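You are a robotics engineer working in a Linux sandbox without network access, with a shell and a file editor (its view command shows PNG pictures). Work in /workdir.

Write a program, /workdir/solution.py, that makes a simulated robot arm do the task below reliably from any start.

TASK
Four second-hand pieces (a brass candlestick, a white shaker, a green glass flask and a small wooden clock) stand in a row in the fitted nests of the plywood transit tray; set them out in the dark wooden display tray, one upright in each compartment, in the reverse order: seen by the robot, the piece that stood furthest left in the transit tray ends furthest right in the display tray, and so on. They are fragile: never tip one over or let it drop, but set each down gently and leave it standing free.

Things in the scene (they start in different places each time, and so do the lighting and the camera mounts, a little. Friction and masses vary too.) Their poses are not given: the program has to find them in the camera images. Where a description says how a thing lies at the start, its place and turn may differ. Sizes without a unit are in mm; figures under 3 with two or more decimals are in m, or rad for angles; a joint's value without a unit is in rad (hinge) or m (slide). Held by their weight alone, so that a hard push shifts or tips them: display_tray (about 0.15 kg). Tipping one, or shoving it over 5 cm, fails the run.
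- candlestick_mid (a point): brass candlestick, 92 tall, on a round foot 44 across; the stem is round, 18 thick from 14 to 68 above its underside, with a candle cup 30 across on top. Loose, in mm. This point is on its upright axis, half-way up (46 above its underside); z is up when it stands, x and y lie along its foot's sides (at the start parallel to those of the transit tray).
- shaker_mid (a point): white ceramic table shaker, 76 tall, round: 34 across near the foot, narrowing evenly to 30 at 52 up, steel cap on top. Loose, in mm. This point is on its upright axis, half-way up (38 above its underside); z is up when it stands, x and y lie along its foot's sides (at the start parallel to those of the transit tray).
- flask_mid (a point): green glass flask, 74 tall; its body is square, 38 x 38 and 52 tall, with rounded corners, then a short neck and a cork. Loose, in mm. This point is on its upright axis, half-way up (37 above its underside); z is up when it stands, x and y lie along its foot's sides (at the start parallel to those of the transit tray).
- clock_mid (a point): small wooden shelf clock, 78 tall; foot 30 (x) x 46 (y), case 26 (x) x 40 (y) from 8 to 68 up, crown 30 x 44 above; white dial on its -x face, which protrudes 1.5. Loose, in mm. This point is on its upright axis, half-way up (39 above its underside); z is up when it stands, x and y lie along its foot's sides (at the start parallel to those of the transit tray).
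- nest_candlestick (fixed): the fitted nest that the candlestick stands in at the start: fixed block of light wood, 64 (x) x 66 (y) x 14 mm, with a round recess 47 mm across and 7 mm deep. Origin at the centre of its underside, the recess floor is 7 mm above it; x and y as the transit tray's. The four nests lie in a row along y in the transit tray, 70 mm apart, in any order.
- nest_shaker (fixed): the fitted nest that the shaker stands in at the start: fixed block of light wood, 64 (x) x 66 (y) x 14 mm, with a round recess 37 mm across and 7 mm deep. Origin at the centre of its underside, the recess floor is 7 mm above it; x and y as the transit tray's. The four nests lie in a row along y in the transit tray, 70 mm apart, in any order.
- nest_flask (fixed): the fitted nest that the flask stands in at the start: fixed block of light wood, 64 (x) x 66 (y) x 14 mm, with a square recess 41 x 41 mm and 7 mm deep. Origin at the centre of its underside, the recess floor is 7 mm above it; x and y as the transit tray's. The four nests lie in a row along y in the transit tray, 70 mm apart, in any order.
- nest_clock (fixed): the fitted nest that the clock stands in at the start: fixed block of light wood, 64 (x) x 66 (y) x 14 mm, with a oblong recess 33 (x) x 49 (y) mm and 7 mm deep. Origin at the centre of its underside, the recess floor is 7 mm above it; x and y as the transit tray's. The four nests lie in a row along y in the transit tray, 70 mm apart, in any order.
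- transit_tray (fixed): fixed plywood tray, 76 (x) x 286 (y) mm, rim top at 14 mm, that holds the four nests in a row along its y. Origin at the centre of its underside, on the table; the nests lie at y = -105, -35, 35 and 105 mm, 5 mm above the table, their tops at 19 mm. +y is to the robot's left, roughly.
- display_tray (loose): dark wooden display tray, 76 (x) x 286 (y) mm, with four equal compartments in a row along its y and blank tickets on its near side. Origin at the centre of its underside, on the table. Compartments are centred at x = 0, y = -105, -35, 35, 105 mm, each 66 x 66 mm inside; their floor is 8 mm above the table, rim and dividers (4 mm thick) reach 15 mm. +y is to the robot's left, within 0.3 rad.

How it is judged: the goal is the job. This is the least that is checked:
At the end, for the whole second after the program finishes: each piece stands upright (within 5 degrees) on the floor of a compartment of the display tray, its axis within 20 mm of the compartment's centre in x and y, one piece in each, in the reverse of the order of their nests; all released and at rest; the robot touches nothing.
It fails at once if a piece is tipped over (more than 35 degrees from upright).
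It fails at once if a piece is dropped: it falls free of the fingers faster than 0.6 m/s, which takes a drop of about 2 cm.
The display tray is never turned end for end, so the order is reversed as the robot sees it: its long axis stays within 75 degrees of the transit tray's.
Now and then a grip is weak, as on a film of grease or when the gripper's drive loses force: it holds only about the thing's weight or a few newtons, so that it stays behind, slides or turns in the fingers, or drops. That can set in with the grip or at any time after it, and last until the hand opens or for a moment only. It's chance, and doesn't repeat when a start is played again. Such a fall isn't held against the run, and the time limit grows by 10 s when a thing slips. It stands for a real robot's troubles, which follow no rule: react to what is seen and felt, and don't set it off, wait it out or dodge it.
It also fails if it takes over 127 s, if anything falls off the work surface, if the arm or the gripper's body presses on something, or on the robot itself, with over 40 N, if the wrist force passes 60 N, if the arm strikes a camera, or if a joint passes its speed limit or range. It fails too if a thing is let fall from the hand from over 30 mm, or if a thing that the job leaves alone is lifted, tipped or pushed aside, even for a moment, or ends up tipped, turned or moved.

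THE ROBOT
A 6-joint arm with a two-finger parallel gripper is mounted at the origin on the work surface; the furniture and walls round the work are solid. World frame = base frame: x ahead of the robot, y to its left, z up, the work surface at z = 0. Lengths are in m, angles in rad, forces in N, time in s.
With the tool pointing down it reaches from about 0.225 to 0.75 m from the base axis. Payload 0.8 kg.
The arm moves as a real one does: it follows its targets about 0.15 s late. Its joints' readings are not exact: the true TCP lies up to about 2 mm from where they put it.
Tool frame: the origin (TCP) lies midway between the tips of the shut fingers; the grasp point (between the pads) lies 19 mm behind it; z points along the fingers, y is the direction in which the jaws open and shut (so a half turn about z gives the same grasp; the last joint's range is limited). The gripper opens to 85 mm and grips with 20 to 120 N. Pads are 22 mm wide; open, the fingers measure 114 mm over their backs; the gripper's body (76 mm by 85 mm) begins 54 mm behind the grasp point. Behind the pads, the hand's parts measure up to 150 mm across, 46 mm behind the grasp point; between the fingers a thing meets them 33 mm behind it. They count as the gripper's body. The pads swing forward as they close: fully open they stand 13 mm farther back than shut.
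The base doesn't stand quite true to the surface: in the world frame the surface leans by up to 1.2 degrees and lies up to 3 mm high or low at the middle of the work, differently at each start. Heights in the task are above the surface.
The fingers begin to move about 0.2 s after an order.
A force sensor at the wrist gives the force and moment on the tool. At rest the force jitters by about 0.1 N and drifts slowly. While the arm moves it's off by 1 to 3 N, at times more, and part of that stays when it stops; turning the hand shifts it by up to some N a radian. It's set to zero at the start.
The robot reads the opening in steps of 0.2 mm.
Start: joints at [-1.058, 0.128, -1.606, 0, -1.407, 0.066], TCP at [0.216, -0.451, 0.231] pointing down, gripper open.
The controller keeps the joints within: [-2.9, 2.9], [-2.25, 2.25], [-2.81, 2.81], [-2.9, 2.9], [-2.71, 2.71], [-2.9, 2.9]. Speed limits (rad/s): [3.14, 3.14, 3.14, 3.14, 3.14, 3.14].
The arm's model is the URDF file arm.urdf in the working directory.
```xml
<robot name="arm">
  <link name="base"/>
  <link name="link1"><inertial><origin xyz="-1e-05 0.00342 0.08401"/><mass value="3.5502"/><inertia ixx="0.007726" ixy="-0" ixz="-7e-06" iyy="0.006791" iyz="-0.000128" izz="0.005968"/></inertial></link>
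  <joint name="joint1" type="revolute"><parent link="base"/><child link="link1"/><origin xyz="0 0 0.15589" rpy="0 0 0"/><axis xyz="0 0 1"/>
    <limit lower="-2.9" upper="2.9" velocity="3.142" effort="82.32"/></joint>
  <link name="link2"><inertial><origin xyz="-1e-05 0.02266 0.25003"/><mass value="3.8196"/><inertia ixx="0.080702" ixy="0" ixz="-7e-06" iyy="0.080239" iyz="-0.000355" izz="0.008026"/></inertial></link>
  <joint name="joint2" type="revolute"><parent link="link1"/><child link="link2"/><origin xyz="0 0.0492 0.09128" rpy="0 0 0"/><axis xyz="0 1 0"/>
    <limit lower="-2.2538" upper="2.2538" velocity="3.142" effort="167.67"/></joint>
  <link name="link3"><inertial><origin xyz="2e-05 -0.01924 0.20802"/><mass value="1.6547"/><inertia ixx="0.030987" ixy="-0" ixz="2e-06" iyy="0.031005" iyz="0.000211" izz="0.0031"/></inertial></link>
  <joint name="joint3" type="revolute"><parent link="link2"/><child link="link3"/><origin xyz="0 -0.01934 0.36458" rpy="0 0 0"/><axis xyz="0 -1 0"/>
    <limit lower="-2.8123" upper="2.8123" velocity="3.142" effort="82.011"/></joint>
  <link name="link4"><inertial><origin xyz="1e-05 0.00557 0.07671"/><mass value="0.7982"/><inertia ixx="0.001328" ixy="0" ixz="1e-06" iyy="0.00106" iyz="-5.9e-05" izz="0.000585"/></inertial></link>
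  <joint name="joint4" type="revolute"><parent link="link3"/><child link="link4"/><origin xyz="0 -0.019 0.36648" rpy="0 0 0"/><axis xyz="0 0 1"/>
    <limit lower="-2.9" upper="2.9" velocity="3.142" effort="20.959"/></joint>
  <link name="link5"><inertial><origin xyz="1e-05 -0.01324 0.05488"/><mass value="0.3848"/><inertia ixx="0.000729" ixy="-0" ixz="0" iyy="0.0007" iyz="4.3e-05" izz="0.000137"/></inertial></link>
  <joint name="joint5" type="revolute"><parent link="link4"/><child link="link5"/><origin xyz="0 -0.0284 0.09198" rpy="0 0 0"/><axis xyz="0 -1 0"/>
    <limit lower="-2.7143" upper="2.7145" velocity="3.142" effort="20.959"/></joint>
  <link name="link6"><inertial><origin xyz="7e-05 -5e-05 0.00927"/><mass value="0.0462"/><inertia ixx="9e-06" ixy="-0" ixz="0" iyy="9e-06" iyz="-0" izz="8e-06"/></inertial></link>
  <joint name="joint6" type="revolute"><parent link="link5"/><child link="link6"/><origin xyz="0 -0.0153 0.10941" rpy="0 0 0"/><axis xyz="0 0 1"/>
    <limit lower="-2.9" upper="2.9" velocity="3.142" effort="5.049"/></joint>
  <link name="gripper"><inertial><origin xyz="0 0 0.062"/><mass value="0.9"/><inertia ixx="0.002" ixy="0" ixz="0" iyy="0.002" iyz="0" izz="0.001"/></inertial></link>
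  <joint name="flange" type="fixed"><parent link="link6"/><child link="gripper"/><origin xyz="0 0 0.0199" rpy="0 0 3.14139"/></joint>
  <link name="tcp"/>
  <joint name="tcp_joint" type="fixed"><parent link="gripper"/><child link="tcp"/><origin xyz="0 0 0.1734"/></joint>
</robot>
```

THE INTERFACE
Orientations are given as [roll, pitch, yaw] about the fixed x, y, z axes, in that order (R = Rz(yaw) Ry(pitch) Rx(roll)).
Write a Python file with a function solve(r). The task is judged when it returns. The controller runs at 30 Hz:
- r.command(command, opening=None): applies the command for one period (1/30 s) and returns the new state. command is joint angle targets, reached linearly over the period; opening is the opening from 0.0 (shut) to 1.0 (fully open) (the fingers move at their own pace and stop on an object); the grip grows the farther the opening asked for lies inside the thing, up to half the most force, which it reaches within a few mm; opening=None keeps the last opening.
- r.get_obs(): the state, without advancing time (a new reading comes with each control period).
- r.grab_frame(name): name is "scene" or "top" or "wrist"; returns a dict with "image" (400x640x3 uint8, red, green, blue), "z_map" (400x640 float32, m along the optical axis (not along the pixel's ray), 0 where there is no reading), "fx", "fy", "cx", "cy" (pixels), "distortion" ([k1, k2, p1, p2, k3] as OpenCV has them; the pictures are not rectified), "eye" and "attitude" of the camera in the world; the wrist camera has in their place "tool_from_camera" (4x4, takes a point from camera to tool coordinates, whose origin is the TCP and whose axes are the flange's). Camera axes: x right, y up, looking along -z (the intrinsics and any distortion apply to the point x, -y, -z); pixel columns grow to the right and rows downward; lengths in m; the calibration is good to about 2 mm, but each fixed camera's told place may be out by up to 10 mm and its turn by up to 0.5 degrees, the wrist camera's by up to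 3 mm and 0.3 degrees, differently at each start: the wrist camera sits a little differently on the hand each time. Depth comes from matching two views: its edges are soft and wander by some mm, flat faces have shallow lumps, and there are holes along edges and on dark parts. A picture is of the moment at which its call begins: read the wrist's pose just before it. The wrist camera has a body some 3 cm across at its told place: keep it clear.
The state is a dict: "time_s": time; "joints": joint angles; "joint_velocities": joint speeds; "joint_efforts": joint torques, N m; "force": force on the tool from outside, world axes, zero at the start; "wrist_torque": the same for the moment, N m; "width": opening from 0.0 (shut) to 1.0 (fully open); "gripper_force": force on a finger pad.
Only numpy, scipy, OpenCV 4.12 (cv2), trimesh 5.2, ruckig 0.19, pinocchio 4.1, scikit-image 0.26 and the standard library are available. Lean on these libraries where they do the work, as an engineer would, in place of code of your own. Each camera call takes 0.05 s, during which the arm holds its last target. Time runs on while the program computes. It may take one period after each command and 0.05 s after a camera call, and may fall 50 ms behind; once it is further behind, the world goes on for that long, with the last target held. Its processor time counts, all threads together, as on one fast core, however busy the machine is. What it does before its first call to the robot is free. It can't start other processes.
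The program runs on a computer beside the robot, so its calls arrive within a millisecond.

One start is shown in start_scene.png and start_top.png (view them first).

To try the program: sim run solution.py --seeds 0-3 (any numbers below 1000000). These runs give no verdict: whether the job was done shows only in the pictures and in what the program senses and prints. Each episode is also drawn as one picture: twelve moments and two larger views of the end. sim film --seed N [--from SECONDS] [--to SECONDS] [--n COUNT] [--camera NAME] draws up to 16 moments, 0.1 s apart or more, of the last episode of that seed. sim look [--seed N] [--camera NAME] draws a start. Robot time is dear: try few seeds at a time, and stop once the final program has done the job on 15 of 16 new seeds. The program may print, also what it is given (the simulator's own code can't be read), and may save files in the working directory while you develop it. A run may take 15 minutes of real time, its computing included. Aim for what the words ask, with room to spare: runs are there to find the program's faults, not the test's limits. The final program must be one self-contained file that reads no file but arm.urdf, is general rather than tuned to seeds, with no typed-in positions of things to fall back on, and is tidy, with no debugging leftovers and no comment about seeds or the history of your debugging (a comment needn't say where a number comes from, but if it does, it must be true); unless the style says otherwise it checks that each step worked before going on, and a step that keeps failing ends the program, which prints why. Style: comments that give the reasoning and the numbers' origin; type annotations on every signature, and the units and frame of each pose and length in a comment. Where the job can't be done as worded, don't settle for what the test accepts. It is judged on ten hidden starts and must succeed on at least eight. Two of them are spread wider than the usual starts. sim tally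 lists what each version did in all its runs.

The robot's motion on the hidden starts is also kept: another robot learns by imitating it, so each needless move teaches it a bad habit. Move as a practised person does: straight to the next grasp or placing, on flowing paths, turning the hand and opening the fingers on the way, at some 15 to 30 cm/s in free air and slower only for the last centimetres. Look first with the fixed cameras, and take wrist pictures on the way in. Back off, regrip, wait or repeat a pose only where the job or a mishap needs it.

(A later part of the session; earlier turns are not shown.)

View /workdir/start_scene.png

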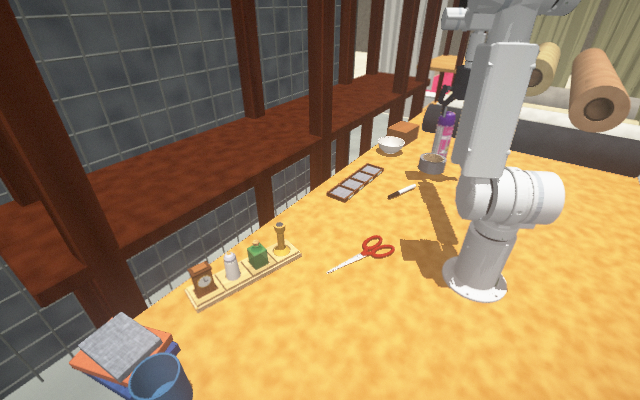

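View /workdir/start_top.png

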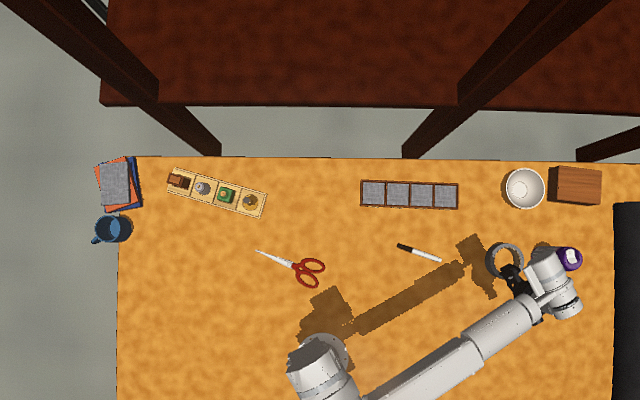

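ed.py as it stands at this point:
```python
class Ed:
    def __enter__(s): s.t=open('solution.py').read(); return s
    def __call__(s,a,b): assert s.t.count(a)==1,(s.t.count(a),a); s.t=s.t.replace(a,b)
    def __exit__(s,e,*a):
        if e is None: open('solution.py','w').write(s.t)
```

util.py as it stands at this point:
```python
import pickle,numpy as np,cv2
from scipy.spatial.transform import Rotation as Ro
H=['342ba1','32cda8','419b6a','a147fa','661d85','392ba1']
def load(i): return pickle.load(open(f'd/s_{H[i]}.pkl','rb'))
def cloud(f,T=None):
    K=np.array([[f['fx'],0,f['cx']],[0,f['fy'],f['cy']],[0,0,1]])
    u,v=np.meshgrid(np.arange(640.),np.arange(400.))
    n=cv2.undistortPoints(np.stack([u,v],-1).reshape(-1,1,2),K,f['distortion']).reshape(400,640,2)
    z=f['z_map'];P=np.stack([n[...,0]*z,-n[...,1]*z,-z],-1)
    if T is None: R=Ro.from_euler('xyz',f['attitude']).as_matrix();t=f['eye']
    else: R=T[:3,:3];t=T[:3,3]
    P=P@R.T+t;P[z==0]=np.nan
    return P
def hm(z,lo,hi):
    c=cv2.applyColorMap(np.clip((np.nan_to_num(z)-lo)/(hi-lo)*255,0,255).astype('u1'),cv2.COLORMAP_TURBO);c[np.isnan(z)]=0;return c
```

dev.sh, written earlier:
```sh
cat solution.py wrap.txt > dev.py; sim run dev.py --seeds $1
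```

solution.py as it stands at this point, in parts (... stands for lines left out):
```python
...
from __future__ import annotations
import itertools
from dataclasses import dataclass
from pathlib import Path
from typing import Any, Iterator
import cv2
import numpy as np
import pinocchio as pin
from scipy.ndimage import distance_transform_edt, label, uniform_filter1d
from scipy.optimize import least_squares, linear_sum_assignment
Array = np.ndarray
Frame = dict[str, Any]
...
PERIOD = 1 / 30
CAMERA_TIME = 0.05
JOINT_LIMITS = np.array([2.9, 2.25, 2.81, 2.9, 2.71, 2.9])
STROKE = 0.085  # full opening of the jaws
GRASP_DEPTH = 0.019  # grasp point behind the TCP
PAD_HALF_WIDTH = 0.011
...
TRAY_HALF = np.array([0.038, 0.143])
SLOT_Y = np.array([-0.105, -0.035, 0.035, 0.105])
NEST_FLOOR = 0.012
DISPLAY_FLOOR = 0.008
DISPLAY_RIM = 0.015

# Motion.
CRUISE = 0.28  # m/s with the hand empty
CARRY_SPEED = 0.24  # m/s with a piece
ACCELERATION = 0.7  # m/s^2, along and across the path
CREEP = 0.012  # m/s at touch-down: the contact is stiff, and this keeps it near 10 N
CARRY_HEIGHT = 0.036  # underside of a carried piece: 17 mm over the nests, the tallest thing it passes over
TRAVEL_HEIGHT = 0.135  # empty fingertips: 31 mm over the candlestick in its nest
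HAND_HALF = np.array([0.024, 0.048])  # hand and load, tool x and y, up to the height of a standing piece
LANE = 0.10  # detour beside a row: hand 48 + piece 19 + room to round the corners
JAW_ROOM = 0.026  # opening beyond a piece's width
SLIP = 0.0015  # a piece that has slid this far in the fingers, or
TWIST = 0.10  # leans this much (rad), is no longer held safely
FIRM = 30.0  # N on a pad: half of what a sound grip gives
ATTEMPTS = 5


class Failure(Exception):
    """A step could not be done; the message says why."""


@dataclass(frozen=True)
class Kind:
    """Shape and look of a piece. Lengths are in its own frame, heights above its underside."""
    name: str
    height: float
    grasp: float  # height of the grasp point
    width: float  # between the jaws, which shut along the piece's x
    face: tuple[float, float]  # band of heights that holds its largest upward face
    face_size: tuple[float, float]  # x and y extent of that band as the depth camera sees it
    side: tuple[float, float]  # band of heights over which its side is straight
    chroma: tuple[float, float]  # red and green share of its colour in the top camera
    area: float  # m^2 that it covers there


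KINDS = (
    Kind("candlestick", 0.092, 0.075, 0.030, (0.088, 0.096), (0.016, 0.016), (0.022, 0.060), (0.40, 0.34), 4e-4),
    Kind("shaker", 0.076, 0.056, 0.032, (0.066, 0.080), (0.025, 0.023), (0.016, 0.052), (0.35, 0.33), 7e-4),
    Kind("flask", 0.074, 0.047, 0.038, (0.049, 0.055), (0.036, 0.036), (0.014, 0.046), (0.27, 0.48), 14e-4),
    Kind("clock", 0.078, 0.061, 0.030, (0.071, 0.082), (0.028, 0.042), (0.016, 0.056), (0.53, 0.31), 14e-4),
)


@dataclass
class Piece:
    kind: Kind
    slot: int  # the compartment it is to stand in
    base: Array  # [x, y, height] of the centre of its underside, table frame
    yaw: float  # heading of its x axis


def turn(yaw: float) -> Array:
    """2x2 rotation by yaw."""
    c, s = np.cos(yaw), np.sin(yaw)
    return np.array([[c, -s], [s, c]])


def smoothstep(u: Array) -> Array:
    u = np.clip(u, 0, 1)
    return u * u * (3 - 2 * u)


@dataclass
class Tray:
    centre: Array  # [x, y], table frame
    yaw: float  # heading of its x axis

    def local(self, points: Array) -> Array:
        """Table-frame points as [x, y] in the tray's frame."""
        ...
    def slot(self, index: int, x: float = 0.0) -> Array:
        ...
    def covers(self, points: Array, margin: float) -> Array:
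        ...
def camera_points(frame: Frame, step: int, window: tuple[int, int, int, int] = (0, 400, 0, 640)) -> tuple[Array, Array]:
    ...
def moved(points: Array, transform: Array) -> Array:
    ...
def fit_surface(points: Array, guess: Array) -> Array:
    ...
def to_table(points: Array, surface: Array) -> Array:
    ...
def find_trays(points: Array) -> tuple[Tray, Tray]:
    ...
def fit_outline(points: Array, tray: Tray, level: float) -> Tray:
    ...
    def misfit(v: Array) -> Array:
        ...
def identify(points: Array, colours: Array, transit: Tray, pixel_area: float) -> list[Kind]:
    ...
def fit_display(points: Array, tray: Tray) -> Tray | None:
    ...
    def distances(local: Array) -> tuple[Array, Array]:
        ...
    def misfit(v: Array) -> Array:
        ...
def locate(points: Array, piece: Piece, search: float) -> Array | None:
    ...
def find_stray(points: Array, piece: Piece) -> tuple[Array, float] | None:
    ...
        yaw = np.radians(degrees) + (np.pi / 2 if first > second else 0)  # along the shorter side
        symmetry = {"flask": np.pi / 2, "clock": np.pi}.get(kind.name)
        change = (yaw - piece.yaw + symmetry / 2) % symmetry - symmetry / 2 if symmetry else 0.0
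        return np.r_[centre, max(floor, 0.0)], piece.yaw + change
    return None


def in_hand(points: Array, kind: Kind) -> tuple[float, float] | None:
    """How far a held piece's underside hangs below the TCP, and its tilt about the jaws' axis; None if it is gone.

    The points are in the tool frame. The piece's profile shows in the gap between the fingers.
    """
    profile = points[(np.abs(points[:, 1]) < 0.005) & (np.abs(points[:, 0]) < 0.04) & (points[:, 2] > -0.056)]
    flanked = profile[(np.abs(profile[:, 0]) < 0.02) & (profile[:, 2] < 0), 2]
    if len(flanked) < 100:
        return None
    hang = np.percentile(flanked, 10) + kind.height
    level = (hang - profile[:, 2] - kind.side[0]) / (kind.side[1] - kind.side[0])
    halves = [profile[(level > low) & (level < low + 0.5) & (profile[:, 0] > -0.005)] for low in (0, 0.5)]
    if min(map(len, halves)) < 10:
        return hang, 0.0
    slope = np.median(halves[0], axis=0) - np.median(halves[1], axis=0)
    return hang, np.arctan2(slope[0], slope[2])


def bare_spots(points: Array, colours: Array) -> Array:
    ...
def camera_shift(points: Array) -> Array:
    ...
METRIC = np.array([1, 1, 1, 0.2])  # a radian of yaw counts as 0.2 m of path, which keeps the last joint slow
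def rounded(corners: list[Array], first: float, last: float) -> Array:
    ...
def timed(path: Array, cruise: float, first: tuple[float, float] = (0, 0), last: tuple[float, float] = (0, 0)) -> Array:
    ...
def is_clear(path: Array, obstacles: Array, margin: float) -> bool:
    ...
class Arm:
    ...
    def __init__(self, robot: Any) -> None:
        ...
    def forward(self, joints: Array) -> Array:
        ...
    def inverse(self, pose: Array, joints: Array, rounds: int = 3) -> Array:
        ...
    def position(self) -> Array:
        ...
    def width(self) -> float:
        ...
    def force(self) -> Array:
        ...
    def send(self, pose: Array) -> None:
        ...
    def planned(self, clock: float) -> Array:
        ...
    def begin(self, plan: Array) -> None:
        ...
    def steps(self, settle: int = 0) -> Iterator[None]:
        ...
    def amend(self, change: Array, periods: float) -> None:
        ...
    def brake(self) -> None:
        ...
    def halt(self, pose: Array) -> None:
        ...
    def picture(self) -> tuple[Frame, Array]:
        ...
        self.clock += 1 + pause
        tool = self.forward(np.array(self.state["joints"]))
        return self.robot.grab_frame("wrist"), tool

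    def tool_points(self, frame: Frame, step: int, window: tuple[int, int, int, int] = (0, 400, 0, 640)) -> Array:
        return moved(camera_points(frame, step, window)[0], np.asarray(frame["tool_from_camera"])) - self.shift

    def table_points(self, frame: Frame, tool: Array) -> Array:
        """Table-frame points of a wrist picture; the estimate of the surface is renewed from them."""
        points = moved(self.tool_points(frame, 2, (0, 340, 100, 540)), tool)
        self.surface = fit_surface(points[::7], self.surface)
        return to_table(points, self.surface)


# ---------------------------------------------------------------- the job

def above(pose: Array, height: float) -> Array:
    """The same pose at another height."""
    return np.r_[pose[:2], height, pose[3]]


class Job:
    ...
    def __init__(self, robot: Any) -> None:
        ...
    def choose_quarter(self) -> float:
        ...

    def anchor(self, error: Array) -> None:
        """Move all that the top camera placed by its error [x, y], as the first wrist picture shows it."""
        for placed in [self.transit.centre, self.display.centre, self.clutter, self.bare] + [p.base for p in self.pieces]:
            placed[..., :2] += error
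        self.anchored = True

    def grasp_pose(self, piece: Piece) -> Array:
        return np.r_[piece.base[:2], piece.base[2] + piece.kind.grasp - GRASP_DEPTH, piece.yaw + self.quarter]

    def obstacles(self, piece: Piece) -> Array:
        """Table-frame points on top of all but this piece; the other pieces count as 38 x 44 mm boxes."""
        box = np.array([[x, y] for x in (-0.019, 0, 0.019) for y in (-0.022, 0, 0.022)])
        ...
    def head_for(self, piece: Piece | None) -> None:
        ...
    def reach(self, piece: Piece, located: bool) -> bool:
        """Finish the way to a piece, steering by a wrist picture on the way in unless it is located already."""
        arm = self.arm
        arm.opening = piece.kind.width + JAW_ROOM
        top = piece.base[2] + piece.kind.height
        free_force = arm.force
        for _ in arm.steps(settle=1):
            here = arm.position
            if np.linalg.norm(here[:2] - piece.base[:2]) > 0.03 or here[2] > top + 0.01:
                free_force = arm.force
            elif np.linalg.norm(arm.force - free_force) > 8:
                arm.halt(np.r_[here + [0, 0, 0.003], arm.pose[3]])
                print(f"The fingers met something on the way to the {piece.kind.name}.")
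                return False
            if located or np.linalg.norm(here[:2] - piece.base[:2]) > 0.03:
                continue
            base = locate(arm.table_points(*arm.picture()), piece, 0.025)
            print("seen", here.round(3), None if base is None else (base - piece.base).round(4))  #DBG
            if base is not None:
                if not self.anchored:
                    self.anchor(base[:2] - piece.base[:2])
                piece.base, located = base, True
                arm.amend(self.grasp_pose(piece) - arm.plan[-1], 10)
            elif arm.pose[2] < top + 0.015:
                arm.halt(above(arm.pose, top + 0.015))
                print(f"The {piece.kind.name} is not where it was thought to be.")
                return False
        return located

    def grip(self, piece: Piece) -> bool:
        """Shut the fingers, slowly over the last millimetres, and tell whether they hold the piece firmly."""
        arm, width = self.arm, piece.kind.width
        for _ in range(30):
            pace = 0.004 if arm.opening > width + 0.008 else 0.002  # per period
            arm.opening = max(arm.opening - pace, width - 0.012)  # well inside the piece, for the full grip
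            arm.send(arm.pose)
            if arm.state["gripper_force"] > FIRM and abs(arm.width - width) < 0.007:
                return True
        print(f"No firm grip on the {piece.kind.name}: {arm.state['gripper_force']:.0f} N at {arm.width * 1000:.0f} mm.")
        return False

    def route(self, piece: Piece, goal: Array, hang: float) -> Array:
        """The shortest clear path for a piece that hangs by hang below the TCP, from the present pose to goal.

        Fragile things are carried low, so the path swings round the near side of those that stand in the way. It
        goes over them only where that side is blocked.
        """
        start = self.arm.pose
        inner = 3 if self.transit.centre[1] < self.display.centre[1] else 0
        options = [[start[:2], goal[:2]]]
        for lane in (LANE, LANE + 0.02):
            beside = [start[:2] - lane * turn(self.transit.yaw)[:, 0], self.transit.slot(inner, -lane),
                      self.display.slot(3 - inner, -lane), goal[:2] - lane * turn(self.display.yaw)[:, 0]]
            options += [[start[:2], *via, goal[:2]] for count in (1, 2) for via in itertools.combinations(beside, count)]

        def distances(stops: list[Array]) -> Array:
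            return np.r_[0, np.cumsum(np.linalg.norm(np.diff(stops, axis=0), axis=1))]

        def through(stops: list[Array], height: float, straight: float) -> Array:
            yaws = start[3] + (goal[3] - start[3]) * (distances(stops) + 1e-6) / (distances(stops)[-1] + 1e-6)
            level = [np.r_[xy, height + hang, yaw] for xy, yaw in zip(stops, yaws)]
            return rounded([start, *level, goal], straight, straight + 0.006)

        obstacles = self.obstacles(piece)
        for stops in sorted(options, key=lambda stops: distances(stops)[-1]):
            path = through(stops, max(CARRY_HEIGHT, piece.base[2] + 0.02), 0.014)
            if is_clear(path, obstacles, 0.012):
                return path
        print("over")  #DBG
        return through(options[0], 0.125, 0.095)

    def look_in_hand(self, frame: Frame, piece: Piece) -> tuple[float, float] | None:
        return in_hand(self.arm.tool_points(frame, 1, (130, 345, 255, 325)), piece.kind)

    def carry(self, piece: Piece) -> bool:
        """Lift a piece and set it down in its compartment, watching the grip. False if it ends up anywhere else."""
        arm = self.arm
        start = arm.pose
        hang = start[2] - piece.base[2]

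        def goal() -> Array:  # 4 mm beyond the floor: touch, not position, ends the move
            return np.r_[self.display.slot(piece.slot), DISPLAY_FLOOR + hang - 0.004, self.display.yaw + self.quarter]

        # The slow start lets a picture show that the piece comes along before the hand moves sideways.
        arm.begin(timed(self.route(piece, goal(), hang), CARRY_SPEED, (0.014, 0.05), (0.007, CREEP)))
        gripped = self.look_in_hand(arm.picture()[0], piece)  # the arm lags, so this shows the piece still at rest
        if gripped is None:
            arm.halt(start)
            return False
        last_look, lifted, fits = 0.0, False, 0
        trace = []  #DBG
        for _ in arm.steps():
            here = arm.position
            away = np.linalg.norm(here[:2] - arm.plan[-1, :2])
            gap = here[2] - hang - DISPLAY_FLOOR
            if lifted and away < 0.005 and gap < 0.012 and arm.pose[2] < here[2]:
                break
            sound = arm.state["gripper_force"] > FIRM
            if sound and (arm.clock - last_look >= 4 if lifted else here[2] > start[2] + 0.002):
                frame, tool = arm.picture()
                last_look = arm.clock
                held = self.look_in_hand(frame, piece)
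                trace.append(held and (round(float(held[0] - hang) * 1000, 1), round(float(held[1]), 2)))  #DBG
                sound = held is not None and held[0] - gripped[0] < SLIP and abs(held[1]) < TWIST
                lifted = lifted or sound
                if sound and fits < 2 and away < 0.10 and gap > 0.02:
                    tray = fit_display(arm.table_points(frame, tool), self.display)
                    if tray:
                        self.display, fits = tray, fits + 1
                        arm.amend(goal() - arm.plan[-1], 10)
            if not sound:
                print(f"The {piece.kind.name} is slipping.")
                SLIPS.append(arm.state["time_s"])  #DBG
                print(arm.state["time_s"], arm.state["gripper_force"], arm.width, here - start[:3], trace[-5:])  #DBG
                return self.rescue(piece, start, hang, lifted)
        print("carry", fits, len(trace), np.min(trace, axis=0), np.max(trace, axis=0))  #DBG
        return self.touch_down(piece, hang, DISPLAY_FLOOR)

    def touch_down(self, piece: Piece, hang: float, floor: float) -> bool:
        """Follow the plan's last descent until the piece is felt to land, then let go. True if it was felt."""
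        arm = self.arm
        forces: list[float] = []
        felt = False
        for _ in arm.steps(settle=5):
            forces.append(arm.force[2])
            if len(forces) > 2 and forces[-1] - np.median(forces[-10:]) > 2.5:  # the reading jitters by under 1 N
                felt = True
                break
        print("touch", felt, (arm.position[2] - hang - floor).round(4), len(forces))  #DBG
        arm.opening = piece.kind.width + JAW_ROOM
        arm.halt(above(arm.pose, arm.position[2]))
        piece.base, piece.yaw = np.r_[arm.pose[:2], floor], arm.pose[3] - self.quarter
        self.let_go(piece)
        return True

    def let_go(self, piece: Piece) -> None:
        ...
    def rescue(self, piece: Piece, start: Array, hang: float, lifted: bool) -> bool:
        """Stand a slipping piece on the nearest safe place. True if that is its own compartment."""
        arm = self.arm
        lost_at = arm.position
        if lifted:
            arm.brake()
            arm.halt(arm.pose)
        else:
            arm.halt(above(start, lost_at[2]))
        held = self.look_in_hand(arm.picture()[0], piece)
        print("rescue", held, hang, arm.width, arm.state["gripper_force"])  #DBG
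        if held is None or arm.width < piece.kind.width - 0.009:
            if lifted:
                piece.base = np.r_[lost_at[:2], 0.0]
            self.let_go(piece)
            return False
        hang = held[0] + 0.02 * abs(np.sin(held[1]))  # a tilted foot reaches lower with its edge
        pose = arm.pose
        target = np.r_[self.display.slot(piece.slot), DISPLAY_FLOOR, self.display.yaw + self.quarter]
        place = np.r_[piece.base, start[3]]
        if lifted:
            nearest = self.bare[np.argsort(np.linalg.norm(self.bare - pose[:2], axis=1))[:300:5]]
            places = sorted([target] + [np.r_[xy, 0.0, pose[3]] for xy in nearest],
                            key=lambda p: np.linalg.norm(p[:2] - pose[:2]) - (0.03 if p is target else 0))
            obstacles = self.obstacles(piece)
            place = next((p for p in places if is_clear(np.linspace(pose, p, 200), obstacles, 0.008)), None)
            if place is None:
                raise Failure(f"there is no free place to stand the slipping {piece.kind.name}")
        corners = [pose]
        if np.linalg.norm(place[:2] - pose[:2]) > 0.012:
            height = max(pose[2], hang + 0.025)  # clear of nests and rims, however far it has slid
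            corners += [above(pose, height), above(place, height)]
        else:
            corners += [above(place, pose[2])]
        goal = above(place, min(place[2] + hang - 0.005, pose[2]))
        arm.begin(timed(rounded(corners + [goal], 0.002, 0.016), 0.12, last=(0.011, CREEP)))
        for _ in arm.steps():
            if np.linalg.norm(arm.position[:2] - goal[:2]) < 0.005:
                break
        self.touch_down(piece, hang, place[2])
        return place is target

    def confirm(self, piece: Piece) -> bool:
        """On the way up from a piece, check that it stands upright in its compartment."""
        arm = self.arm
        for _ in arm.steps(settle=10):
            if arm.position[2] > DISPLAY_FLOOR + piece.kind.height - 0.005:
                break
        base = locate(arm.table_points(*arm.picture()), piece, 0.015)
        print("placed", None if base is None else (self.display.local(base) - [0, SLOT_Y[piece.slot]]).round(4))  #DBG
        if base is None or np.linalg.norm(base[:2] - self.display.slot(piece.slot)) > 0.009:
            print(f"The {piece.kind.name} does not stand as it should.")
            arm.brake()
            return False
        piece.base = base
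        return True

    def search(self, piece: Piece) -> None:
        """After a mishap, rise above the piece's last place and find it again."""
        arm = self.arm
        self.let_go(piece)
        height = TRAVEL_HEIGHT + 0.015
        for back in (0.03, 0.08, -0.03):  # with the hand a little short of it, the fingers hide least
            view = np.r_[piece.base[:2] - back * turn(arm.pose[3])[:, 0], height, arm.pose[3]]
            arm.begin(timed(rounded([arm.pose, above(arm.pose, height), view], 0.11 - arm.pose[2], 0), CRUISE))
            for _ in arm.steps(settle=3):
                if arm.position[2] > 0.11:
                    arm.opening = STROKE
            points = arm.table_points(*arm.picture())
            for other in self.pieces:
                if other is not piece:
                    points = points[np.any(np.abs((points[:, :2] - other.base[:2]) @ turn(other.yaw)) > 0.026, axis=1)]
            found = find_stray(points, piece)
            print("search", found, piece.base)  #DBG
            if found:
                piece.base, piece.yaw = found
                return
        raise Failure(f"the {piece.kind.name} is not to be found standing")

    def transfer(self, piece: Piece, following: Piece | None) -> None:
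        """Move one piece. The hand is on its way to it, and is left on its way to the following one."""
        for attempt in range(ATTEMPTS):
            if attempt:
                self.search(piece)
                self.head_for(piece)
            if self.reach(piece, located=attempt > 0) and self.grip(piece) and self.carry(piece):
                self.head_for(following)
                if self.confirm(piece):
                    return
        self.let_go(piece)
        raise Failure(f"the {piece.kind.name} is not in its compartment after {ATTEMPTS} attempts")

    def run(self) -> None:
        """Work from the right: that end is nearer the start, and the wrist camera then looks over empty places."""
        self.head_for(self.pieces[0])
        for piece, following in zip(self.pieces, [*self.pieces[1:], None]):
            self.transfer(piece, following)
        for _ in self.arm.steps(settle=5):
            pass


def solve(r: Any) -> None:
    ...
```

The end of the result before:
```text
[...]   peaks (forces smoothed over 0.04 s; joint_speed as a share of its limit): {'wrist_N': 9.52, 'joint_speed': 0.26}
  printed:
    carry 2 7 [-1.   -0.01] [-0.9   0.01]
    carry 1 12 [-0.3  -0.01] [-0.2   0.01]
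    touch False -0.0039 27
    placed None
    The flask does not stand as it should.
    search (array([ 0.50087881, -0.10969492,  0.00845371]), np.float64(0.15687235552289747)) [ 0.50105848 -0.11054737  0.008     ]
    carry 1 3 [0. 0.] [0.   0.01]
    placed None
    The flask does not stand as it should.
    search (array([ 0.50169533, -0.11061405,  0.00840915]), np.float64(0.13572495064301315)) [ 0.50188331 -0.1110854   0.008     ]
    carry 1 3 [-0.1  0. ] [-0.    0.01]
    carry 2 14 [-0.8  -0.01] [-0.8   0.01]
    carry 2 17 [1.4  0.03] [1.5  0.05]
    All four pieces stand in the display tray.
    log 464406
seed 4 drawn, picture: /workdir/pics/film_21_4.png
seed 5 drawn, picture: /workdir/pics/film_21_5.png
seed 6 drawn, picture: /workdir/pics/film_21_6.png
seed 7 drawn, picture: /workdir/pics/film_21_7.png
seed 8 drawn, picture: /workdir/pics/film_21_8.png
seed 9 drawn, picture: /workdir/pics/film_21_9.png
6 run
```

```bash
cd /workdir; python3 - <<'E'
from ed import Ed
with Ed() as rep:
    rep("FIRM = 30.0  # N on a pad: half of what a sound grip gives","FIRM = 45.0  # N on a pad; a sound grip gives 60")
    rep("    yaw: float  # heading of its x axis\n\n\ndef turn","    yaw: float  # heading of its x axis\n    lost: bool = False  # whether it has to be looked for again\n\n\ndef turn")
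    s=rep.t
    a=s.index("    def grip(self");b=s.index("    def route(self")
    s=s[:a]+'''    def grip(self, piece: Piece) -> bool:
        """Shut the fingers, slowly over the last millimetres, and tell whether they hold the piece firmly."""
        arm, width = self.arm, piece.kind.width
        tight = width - 0.012  # well inside the piece, for the full grip
        waited = 0
        while waited < 12:  # periods: twice the fingers' delay
            pace = 0.004 if arm.opening > width + 0.008 else 0.002  # per period
            arm.opening = max(arm.opening - pace, tight)
            waited += arm.opening == tight
            arm.send(arm.pose)
            if arm.state["gripper_force"] > FIRM and abs(arm.width - width) < 0.007:
                arm.opening = tight
                return True
        print(f"No firm grip on the {piece.kind.name}: {arm.state['gripper_force']:.0f} N at {arm.width * 1000:.0f} mm.")
        piece.lost = abs(arm.width - width) > 0.007
        return False

'''+s[b:]
    a=s.index("    def touch_down(self");b=s.index("    def confirm(self")
    s=s[:a]+'''    def touch_down(self, piece: Piece, floor: float) -> None:
        """Follow the plan's last descent until the piece is felt to land on a floor of that height, then let go.

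        A weak grip slides before the landing is felt; the plan then runs out a little below the floor.
        """
        arm = self.arm
        forces: list[float] = []
        for _ in arm.steps(settle=5):
            forces.append(arm.force[2])
            if len(forces) > 2 and forces[-1] - np.median(forces[-10:]) > 2.5:  # the reading jitters by under 1 N
                break
        print("touch", (arm.position[2] - arm.plan[-1, 2]).round(4), len(forces))  #DBG
        arm.opening = piece.kind.width + JAW_ROOM
        arm.halt(above(arm.pose, arm.position[2]))
        piece.base, piece.yaw = np.r_[arm.pose[:2], floor], arm.pose[3] - self.quarter
        self.let_go(piece)

    def let_go(self, piece: Piece) -> None:
        """Open the fingers, and stay until they are off the piece."""
        arm = self.arm
        arm.opening = piece.kind.width + JAW_ROOM
        for _ in range(45):
            if arm.width > piece.kind.width + 0.004:
                return
            arm.send(arm.pose)
        raise Failure("the fingers do not open")

    def safe_place(self, piece: Piece) -> Array:
        """[x, y, floor height, tool yaw] of the nearest place to stand the piece in hand: bare table or its compartment."""
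        pose = self.arm.pose
        distance = np.linalg.norm(self.bare - pose[:2], axis=1)
        places = [np.r_[pose[:2] if distance[i] < 0.008 else self.bare[i], 0.0, pose[3]] for i in np.argsort(distance)[:300:5]]
        places.append(np.r_[self.display.slot(piece.slot), DISPLAY_FLOOR, self.display.yaw + self.quarter])
        # The compartment saves a second grip, which is worth 4 cm more of the way.
        places.sort(key=lambda place: np.linalg.norm(place[:2] - pose[:2]) - (0.04 if place[2] else 0))
        obstacles = self.obstacles(piece)
        for place in places:
            if is_clear(np.linspace(pose, place, 200)[8:], obstacles, 0.006):
                return place
        raise Failure(f"there is no free place to stand the slipping {piece.kind.name}")

    def rescue(self, piece: Piece, start: Array, lifted: bool) -> bool:
        """Stop and stand a slipping piece down: where it came from if it has only just left. True if in its compartment."""
        arm = self.arm
        slipped_at = arm.position
        if lifted:
            arm.brake()
        arm.halt(arm.pose if lifted else above(start, slipped_at[2]))
        held = self.look_in_hand(arm.picture()[0], piece)
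        print("rescue", held, arm.width, arm.state["gripper_force"])  #DBG
        if held is None or arm.width < piece.kind.width - 0.009:
            piece.base, piece.lost = np.r_[slipped_at[:2], 0.0], True
            return False
        if not lifted and arm.position[2] - held.hang < piece.base[2] + 0.001:
            return False
        pose, reach = arm.pose, held.reach
        place = self.safe_place(piece) if lifted else np.r_[piece.base, start[3]]
        travels = np.linalg.norm(place[:2] - pose[:2]) > 0.002
        height = max(pose[2], reach + 0.026) if travels else pose[2]  # clear of nests and rims, however far it has slid
        goal = above(place, min(place[2] + reach - 0.004, height))
        path = rounded([pose, above(pose, height), above(place, height), goal], 0.002, 0.014)
        arm.begin(timed(path, 0.12, last=(0.008, CREEP)))
        print("to", place.round(3), pose.round(3))  #DBG
        for _ in arm.steps():
            here = arm.position
            if np.linalg.norm(here[:2] - goal[:2]) < 0.005 and here[2] - reach < place[2] + 0.012:
                break
            held = self.look_in_hand(arm.picture()[0], piece)
            if held is None:
                arm.brake()
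                piece.base, piece.lost = np.r_[here[:2], 0.0], True
                return False
            if held.reach > reach + 0.001:  # it slides on, and so will land sooner
                arm.amend(np.array([0, 0, held.reach - reach, 0]), 4)
                reach = held.reach
        self.touch_down(piece, place[2])
        return lifted and place[2] == DISPLAY_FLOOR

'''+s[b:]
    a=s.index("    def transfer(self");b=s.index("    def run(self")
    s=s[:a]+'''    def regain(self, piece: Piece) -> bool:
        """After a mishap, bring the open fingers round the piece again: on the spot if it still stands between them."""
        arm = self.arm
        self.let_go(piece)
        if not piece.lost:
            held = self.look_in_hand(arm.picture()[0], piece)
            print("regain", held, arm.position[2] - piece.base[2])  #DBG
            if held and abs(held.tilt) < TWIST and abs(arm.position[2] - held.hang - piece.base[2]) < 0.003:
                piece.base[:2] = arm.pose[:2] + held.offset * turn(arm.pose[3])[:, 0]
                arm.begin(timed(rounded([arm.pose, self.grasp_pose(piece)], 0, 0), 0.10))
                return self.reach(piece, located=True)
        self.search(piece)
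        self.head_for(piece)
        return self.reach(piece, located=True)

    def transfer(self, piece: Piece, following: Piece | None) -> None:
        """Move one piece. The hand is on its way to it, and is left on its way to the following one."""
        for attempt in range(ATTEMPTS):
            ready = self.regain(piece) if attempt else self.reach(piece, located=False)
            if ready and self.grip(piece) and self.carry(piece):
                self.head_for(following)
                if self.confirm(piece):
                    return
        self.let_go(piece)
        raise Failure(f"the {piece.kind.name} is not in its compartment after {ATTEMPTS} attempts")

'''+s[b:]
    rep.t=s
    rep("                piece.base, piece.yaw = found\n","                (piece.base, piece.yaw), piece.lost = found, False\n")
    rep("""        arm = self.arm
        self.let_go(piece)
        height =""","""        arm = self.arm
        height =""")
    rep("""on the way to the {piece.kind.name}.")
""","""on the way to the {piece.kind.name}.")
                piece.lost = True
""")
    rep("""thought to be.")
""","""thought to be.")
                piece.lost = True
""")
    rep("""            arm.brake()
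            return False
        piece.base = base""","""            SLIPS.append(arm.state["time_s"])  #DBG
            arm.brake()
            piece.lost = True
            return False
        piece.base = base""")
    rep("""        return self.touch_down(piece, hang, DISPLAY_FLOOR)""","""        self.touch_down(piece, DISPLAY_FLOOR)
        return True""")
    rep("self.rescue(piece, start, hang, lifted)","self.rescue(piece, start, lifted)")
    rep("held is not None and held[0] - gripped[0] < SLIP and abs(held[1]) < TWIST","(held is not None and held.hang - gripped.hang < SLIP and abs(held.tilt) < TWIST\n                         and abs(held.offset - gripped.offset) < 2 * SLIP)")
    rep("(round(float(held[0] - hang) * 1000, 1), round(float(held[1]), 2))","(round(float(held.hang - hang) * 1000, 1), round(float(held.tilt), 2), round(float(held.offset) * 1000, 1))")
    rep("piece: Piece) -> tuple[float, float] | None:","piece: Piece) -> Hold | None:")
    rep('''kind: Kind) -> tuple[float, float] | None:
    """How far a held piece's underside hangs below the TCP, and its tilt about the jaws' axis; None if it is gone.

    The points are in the tool frame. The piece's profile shows in the gap between the fingers.
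    """''','''kind: Kind) -> Hold | None:
    """How a piece sits between the fingers, from tool-frame points of its top and near side; None if it is gone."""''')
    rep("""        return hang, 0.0
    slope = np.median(halves[0], axis=0) - np.median(halves[1], axis=0)
    return hang, np.arctan2(slope[0], slope[2])
""","""        return Hold(hang, -0.35, 0.0)  # the side turns out of the camera's sight at about this tilt
    low, high = (np.median(half, axis=0) for half in halves)
    return Hold(hang, np.arctan2(low[0] - high[0], low[2] - high[2]), (low[0] + high[0]) / 2 - kind.front)
""")
    rep("    chroma: tuple","    front: float  # from its axis to that side, along y\n    chroma: tuple")
    rep("(0.022, 0.060),","(0.022, 0.060), 0.008,")
    rep("(0.016, 0.052),","(0.016, 0.052), 0.015,")
    rep("(0.014, 0.046),","(0.014, 0.046), 0.019,")
    rep("(0.016, 0.056),","(0.016, 0.056), 0.020,")
    rep("def turn(yaw",'''@dataclass
class Hold:
    """How a piece sits between the fingers, tool frame."""
    hang: float  # its underside beyond the TCP
    tilt: float  # about the jaws' axis
    offset: float  # of its middle, along x

    @property
    def reach(self) -> float:
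        """Its lowest point beyond the TCP: a tilted foot dips its edge, some 22 mm from the axis."""
        return self.hang + 0.022 * abs(np.sin(self.tilt))


def turn(yaw''')
E
bash dev.sh 9
```

```text
seed 9: ran (38.6 s, 0.2 s of it while the program computed)
  peaks (forces smoothed over 0.04 s; joint_speed as a share of its limit): {'wrist_N': 9.53, 'joint_speed': 0.26}
  printed:
    ['candlestick', 'flask', 'clock', 'shaker'] Tray(centre=array([0.42511071, 0.26636255]), yaw=np.float64(0.2285273132702605)) Tray(centre=array([ 0.5167014 , -0.14005503]), yaw=np.float64(0.14803286157147924))
    seen [0.439 0.139 0.176] [-0.0112 -0.0072  0.    ]
    carry 2 7 [-1.   -0.01  0.5 ] [-0.9   0.02  0.9 ]
    touch 0.0043 12
    placed [ 0.0004 -0.0002]
    seen [0.428 0.201 0.129] [ 0.0001 -0.0018  0.    ]
    carry 1 12 [-0.3 -0.  -1.3] [-0.2   0.01 -1.2 ]
    touch 0.0002 27
    placed None
    The flask does not stand as it should.
    search (array([ 0.50176585, -0.11033078,  0.00838955]), np.float64(0.1493839959460288)) [ 0.50186822 -0.11075509  0.008     ]
    carry 1 3 [-0.1  0.  -1.1] [-0.    0.01 -1.1 ]
    touch 0.0032 14
    placed [0.0012 0.0004]
    seen [0.411 0.269 0.129] [-0.     -0.0015  0.    ]
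    carry 2 14 [-0.8  -0.01 -0.9 ] [-0.7   0.01 -0.7 ]
    touch 0.004 13
    placed [ 0.0001 -0.0003]
    seen [0.394 0.337 0.129] [-0.0009 -0.0034  0.    ]
    carry 2 17 [ 1.3   0.03 -1.9 ] [ 1.5   0.06 -1.7 ]
    touch 0.0046 11
    placed [ 0.0003 -0.0001]
    All four pieces stand in the display tray.
    log 464406
seed 9 drawn, picture: /workdir/pics/film_22_9.png
1 run
```

```bash
cd /workdir; cat > g.py <<'E'
from util import *
import solution as S,sys
class R:
    def __init__(s,i): s.o,s.f=load(i)
    def get_obs(s): return s.o
    def grab_frame(s,n): return s.f[n]
A=S.Arm(R(0))
log,fr=pickle.load(open(f'd/r_{sys.argv[1]}.pkl','rb'))
t0=fr[1][1]['time_s'];print([round(o['time_s'],2) for n,o,f in fr])
for o,q,op in log:
    if t0-float(sys.argv[2])<o['time_s']<t0+float(sys.argv[3]): print(round(o['time_s'],2),(A.forward(q)[:3,3]*1000).round(1),(A.forward(o['joints'])[:3,3]*1000).round(1),round(op*85,1),round(o['width']*85,1),round(o['gripper_force'],1),o['force'].round(1))
rows=[]
for n,o,f in fr[1:3]:
    P=cloud(f,A.forward(o['joints'])@f['tool_from_camera']);rows.append(np.hstack([f['image'][...,::-1],hm(P[...,2],-.01,.11)]))
cv2.imwrite('m.png',np.vstack(rows))
E
python3 g.py 464406 2.1 0
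```

View /workdir/m.png

```text
[0.0, 14.53, 15.85, 18.33, 18.65, 18.87, 19.08]
12.47 [ 498.7 -111.5   56.8] [ 475.7 -116.1   61.6] 26.0 36.7 60.1 [-0.2  0.4 -1.8]
12.55 [ 500.9 -111.1   53.4] [ 488.3 -114.3   59.8] 26.0 36.7 60.1 [ 0.9 -0.4 -1.9]
12.58 [ 501.3 -111.1   51.3] [ 491.9 -113.9   58.8] 26.0 36.7 60.1 [ 0.8 -0.1 -1.7]
12.62 [ 501.4 -111.1   49.1] [ 494.7 -113.4   57.5] 26.0 36.7 60.1 [ 0.6  0.4 -2.2]
12.65 [ 501.3 -111.1   47. ] [ 496.9 -113.    55.9] 26.0 36.7 60.1 [ 0.6 -0.2 -1.7]
12.68 [ 501.2 -111.1   44.3] [ 498.4 -112.7   53.9] 26.0 36.7 60.1 [ 0.1 -0.1 -2.3]
12.77 [ 501.2 -111.1   43. ] [ 500.5 -112.    49.1] 26.0 36.7 60.1 [ 0.3 -0.6 -2.8]
12.8 [ 501.1 -111.1   42.7] [ 500.6 -111.8   47.4] 26.0 36.7 60.1 [-0.6 -0.3 -2.4]
12.83 [ 501.1 -111.1   42.5] [ 500.5 -111.6   46. ] 26.0 36.7 60.1 [-0.4 -0.5 -2.6]
12.87 [ 501.  -111.1   42.3] [ 500.4 -111.4   44.9] 26.0 36.7 60.1 [-0.3 -0.5 -2.3]
12.9 [ 501.  -111.1   42.1] [ 500.5 -111.2   44.1] 26.0 36.7 60.1 [-0.4 -0.6 -2. ]
12.93 [ 501.  -111.1   41.8] [ 500.6 -111.1   43.5] 26.0 36.7 60.1 [-0.1 -0.8 -1.8]
12.97 [ 500.9 -111.1   41.6] [ 500.7 -110.9   42.9] 26.0 36.7 60.1 [-0.2 -0.6 -1.8]
13.0 [ 500.9 -111.1   41.3] [ 500.7 -110.8   42.5] 26.0 36.7 60.1 [-0.2 -0.4 -1.9]
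13.03 [ 500.9 -111.1   41. ] [ 500.7 -110.7   42. ] 26.0 36.7 60.1 [-0.2 -0.3 -2.1]
13.07 [ 500.9 -111.1   40.6] [ 500.7 -110.6   41.6] 26.0 36.7 60.1 [-0.3 -0.2 -1.9]
13.1 [ 500.9 -111.1   40.3] [ 500.7 -110.6   41.3] 26.0 36.7 60.1 [-0.3 -0.2 -2.1]
13.13 [ 500.9 -111.1   39.9] [ 500.8 -110.6   41. ] 26.0 36.7 60.1 [-0.4 -0.5 -1.8]
13.17 [ 500.9 -111.1   39.6] [ 500.8 -110.6   40.7] 26.0 36.7 60.1 [-0.3 -0.7 -1.9]
13.2 [ 500.9 -111.1   39.3] [ 500.8 -110.6   40.5] 26.0 36.7 60.1 [-0.4 -0.7 -1.9]
13.23 [ 500.9 -111.1   39. ] [ 500.9 -110.7   40.2] 26.0 36.7 60.1 [-0.3 -0.8 -2. ]
13.27 [ 500.9 -111.1   38.7] [ 500.9 -110.8   40. ] 26.0 36.7 60.1 [-0.3 -0.7 -2.1]
13.3 [ 500.9 -111.1   38.5] [ 501.  -110.8   39.9] 26.0 36.7 60.1 [-0.3 -0.7 -2. ]
13.33 [ 500.9 -111.1   38.3] [ 501.1 -110.9   39.7] 26.0 36.7 60.1 [-0.3 -0.7 -2.1]
13.37 [ 500.9 -111.1   38.2] [ 501.1 -110.9   39.6] 26.0 36.7 60.1 [-0.5 -0.6 -2.1]
13.4 [ 500.9 -111.1   38.1] [ 501.2 -111.    39.4] 26.0 36.7 60.1 [-0.5 -0.6 -2.1]
13.43 [ 500.9 -111.1   38. ] [ 501.2 -111.    39.3] 26.0 36.7 60.1 [-0.5 -0.5 -2. ]
13.47 [ 500.9 -111.1   38. ] [ 501.2 -111.    39.1] 26.0 36.7 60.1 [-0.3 -0.5 -2.2]
13.5 [ 500.9 -111.1   38. ] [ 501.2 -111.    38.9] 26.0 36.7 60.1 [-0.3 -0.5 -2.3]
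13.53 [ 500.9 -111.1   38. ] [ 501.1 -111.    38.7] 26.0 36.7 60.1 [-0.3 -0.4 -2.1]
13.57 [ 500.9 -111.1   38. ] [ 501.1 -111.1   38.5] 26.0 36.7 60.1 [-0.3 -0.4 -2.2]
13.6 [ 500.9 -111.1   38. ] [ 501.  -111.1   38.4] 26.0 36.7 60.1 [-0.3 -0.4 -2.2]
13.63 [ 500.9 -111.1   38. ] [ 501.  -111.1   38.3] 26.0 36.7 60.1 [-0.3 -0.5 -2.2]
13.67 [ 500.9 -111.1   38. ] [ 501.  -111.1   38.2] 26.0 36.7 60.1 [-0.4 -0.4 -2.1]
13.7 [ 500.9 -111.1   38.2] [ 501.  -111.1   38.2] 64.0 36.7 60.1 [-0.3 -0.4 -2.2]
13.73 [ 500.9 -111.1   38.2] [ 501.  -111.1   38.2] 64.0 36.7 60.1 [-0.2 -0.5 -2.3]
13.77 [ 500.9 -111.1   38.2] [ 501.  -111.1   38.2] 64.0 36.7 60.1 [-0.3 -0.6 -2.2]
13.8 [ 500.9 -111.1   38.2] [ 501.  -111.1   38.2] 64.0 36.7 60.1 [-0.3 -0.5 -2.1]
13.83 [ 500.9 -111.1   38.2] [ 501.  -111.1   38.2] 64.0 36.7 60.1 [-0.2 -0.5 -2.2]
13.87 [ 500.9 -111.1   38.2] [ 501.  -111.1   38.2] 64.0 36.7 60.1 [-0.2 -0.5 -2.2]
13.9 [ 500.9 -111.1   38.2] [ 501.  -111.1   38.2] 64.0 40.3 0.0 [ 0.  -0.7  0. ]
13.93 [ 500.9 -111.1   38.2] [ 501.  -111.1   38.2] 64.0 45.1 0.0 [-0.5 -0.5 -0.7]
13.97 [ 500.9 -111.1   38.4] [ 501.  -111.1   38.2] 64.0 49.9 0.0 [-0.1 -0.5 -0.1]
14.0 [ 500.9 -111.1   38.7] [ 501.  -111.1   38.2] 64.0 54.9 0.0 [-0.2 -0.5 -0.1]
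14.03 [ 500.9 -111.1   39.4] [ 501.  -111.1   38.2] 64.0 59.7 0.0 [-0.3 -0.4 -0.5]
14.07 [ 500.8 -111.1   40.6] [ 501.  -111.1   38.2] 64.0 63.3 0.0 [-0.2 -0.6 -0.2]
14.1 [ 500.8 -111.1   42.6] [ 501.  -111.1   38.2] 64.0 64.0 0.0 [-0.2 -0.4 -0.4]
14.13 [ 500.7 -111.1   45.3] [ 500.9 -111.1   38.5] 64.0 64.0 0.0 [-0.2 -0.4 -0.6]
14.17 [ 500.6 -111.2   48.7] [ 500.5 -111.    39.1] 64.0 64.0 0.0 [-0.2 -0.5 -0.9]
14.2 [ 500.5 -111.2   53. ] [ 500.  -111.    40.2] 64.0 64.0 0.0 [-0.3 -0.4 -0.8]
14.23 [ 500.3 -111.3   58.1] [ 499.6 -110.9   42. ] 64.0 64.0 0.0 [-0.7 -0.6 -0.9]
14.27 [ 500.1 -111.3   63.9] [ 499.4 -110.9   44.7] 64.0 64.0 0.0 [-0.7  0.  -1.2]
14.3 [ 499.9 -111.4   70.5] [ 499.4 -111.    48.1] 64.0 64.0 0.0 [-0.5 -0.2 -1.4]
14.33 [ 499.7 -111.5   77.5] [ 499.4 -111.    52.4] 64.0 64.0 0.0 [ 0.  -0.2 -0.8]
14.37 [ 499.5 -111.5   84.8] [ 499.4 -111.1   57.5] 64.0 64.0 0.0 [ 0.2 -0.2 -0.9]
14.4 [ 499.3 -111.6   92. ] [ 499.5 -111.1   63.3] 64.0 64.0 0.0 [ 0.5 -0.7 -0.8]
14.43 [ 499.1 -111.7   98.7] [ 499.5 -111.2   69.6] 64.0 64.0 0.0 [ 0.4 -0.4 -0.2]
14.47 [ 498.9 -111.7  104.7] [ 499.4 -111.2   76.3] 64.0 64.0 0.0 [-0.2 -0.4 -1.1]
14.5 [ 498.7 -111.4  109.9] [ 499.4 -111.3   83.2] 64.0 64.0 0.0 [-0.  -0.6 -0.9]
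```

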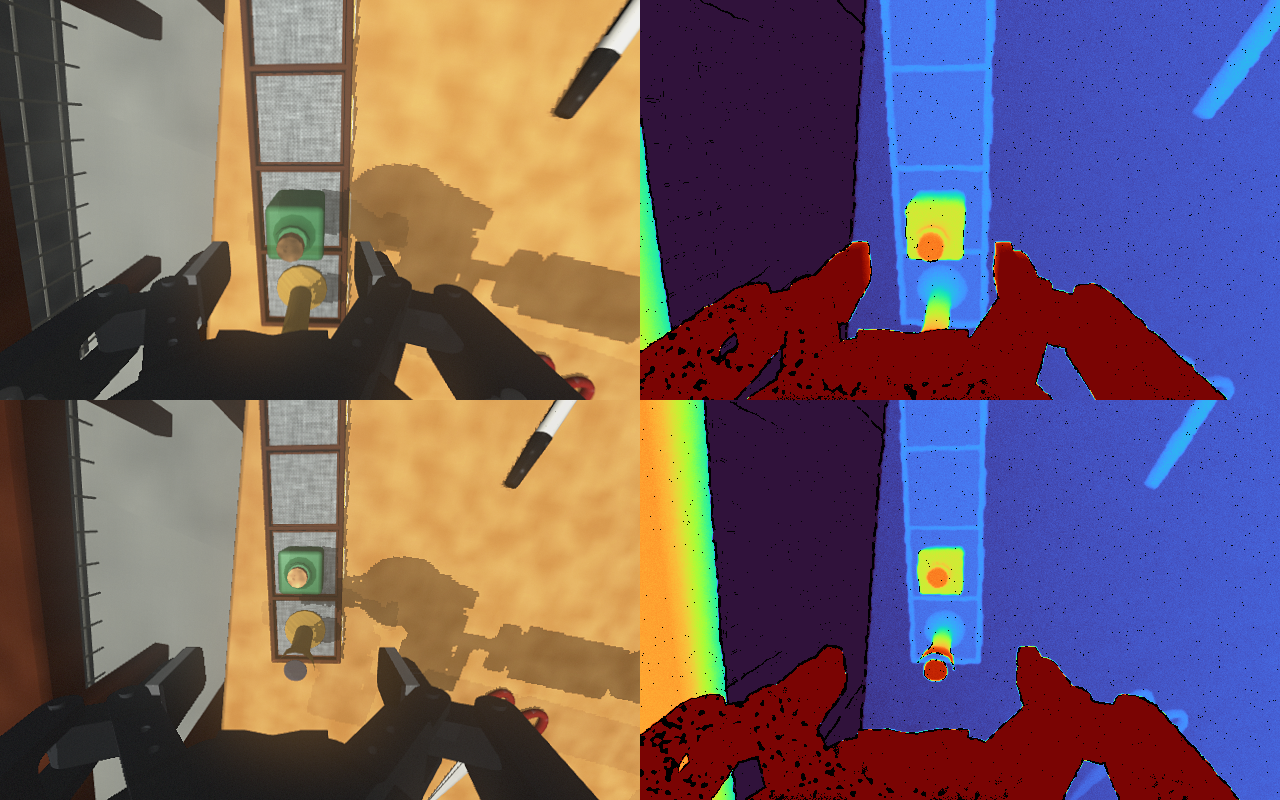

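```bash
cd /workdir; python3 - <<'E'
from ed import Ed
with Ed() as rep:
    s=rep.t
    a=s.index("    def table_points(self");b=s.index("# ---------------------------------------------------------------- the job")
    rep.t=s[:a].rstrip()+"\n\n\n"+s[b:]
    rep.t=rep.t.replace("arm.table_points(","self.survey(")
    rep("    def grasp_pose(self",'''    def survey(self, frame: Frame, tool: Array) -> Array:
        """Table-frame points of a wrist picture. Those beside the trays renew the estimate of the surface."""
        arm = self.arm
        points = moved(arm.tool_points(frame, 2, (0, 340, 60, 580)), tool)
        sample = points[::5]
        beside = ~(self.transit.covers(sample, 0.015) | self.display.covers(sample, 0.015))
        arm.surface = fit_surface(sample[beside], arm.surface)
        return to_table(points, arm.surface)

    def grasp_pose(self''')
    s=rep.t
    a=s.index("    def touch_down(self");b=s.index("    def let_go(self")
    rep.t=s[:a]+'''    def touch_down(self, piece: Piece, floor: float, reach: float) -> bool:
        """Follow the plan's last descent until the piece lands, then let go. False if it has dropped out.

        The floor's height, and how far the piece reaches beyond the TCP, tell where to expect the landing. It is felt
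        at the wrist or, when a weak grip gives way first, seen as the piece riding up between the fingers.
        """
        arm = self.arm
        forces: list[float] = []
        deepest, dropped = -np.inf, False
        for _ in arm.steps(settle=5):
            forces.append(arm.force[2])
            if len(forces) > 2 and forces[-1] - np.median(forces[-10:]) > 2.5:  # the reading jitters by under 1 N
                break
            if arm.position[2] - reach < floor - 0.001:
                held = self.look_in_hand(arm.picture()[0], piece)
                dropped = held is None
                if dropped or held.hang < deepest - 0.0007:
                    break
                deepest = max(deepest, held.hang)
        else:
            raise Failure(f"the {piece.kind.name} finds no floor to stand on")
        print("touch", (arm.position[2] - reach - floor).round(4), len(forces), deepest)  #DBG
        arm.opening = piece.kind.width + JAW_ROOM
        arm.halt(above(arm.pose, arm.position[2]))
        piece.base, piece.yaw, piece.lost = np.r_[arm.pose[:2], floor], arm.pose[3] - self.quarter, dropped
        self.let_go(piece)
        return not dropped

'''+s[b:]
    rep("""        self.touch_down(piece, DISPLAY_FLOOR)
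        return True""","""        return self.touch_down(piece, DISPLAY_FLOOR, hang)""")
    rep("""        self.touch_down(piece, place[2])
        return lifted and""","""        return self.touch_down(piece, place[2], reach) and lifted and""")
    rep("def goal() -> Array:  # 4 mm beyond the floor: touch, not position, ends the move","def goal() -> Array:")
    rep("DISPLAY_FLOOR + hang - 0.004,","DISPLAY_FLOOR + hang - OVERTRAVEL,")
    rep("(0.007, CREEP)","(OVERTRAVEL + 0.003, CREEP)")
    rep("straight, straight + 0.006)","straight, straight + OVERTRAVEL + 0.002)")
    rep("min(place[2] + reach - 0.004, height))","min(place[2] + reach, height) - OVERTRAVEL)")
    rep("0.002, 0.014)","0.002, OVERTRAVEL + 0.010)")
    rep("last=(0.008, CREEP)","last=(OVERTRAVEL + 0.004, CREEP)")
    rep("CARRY_HEIGHT = ","OVERTRAVEL = 0.010  # a set-down is planned this far beyond the floor: the landing ends it, not the plan\nCARRY_HEIGHT = ")
E
cat > t3.py <<'E'
from util import *
import solution as S,sys
log,fr=pickle.load(open(f'd/r_464406.pkl','rb'))
class R:
    def get_obs(s): return log[0][0]
    def grab_frame(s,n): return fr[0][2] if n=='top' else load(0)[1]['wrist']
J=S.Job(R());J.anchor(np.array([-.011,-.007]));p=J.pieces[1];p.base=np.array([.5018,-.1107,.008]);p.yaw=.148
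for n,o,f in fr[1:]:
    P=J.survey(f,J.arm.forward(o['joints']));print(J.arm.surface,J.arm.surface@[.5,-.11,1],S.locate(P,p,.015),S.fit_display(P,J.display))
E
python3 t3.py
```

```text
['candlestick', 'flask', 'clock', 'shaker'] Tray(centre=array([0.42511071, 0.26636255]), yaw=np.float64(0.2285273132702605)) Tray(centre=array([ 0.5167014 , -0.14005503]), yaw=np.float64(0.14803286157147924))
[-0.01357906 -0.00466187  0.00500963] -0.0012670940752708927 [ 0.50079037 -0.11278474  0.008     ] Tray(centre=array([ 0.50646922, -0.14712239]), yaw=np.float64(0.14808776232011053))
[-0.01393639 -0.00430303  0.00491773] -0.0015771365986264598 [ 0.50077661 -0.11136522  0.008     ] Tray(centre=array([ 0.50631291, -0.14723311]), yaw=np.float64(0.14462738937904945))
[-0.014344   -0.00546354  0.00538133] -0.0011896823548827751 [ 0.50291663 -0.11265201  0.008     ] Tray(centre=array([ 0.5061866 , -0.14730738]), yaw=np.float64(0.14743895750337785))
[-0.01420876 -0.0050854   0.00539122] -0.0011537637163876848 [ 0.50111718 -0.11259425  0.008     ] Tray(centre=array([ 0.50635072, -0.14750561]), yaw=np.float64(0.1473369500500523))
[-0.01417565 -0.00504768  0.00532503] -0.0012075487601170094 None Tray(centre=array([ 0.50619423, -0.14735587]), yaw=np.float64(0.15093608234053554))
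[-0.01390018 -0.00476803  0.00526295] -0.0011626544159506714 None Tray(centre=array([ 0.50641462, -0.1472219 ]), yaw=np.float64(0.14332501987106525))
```

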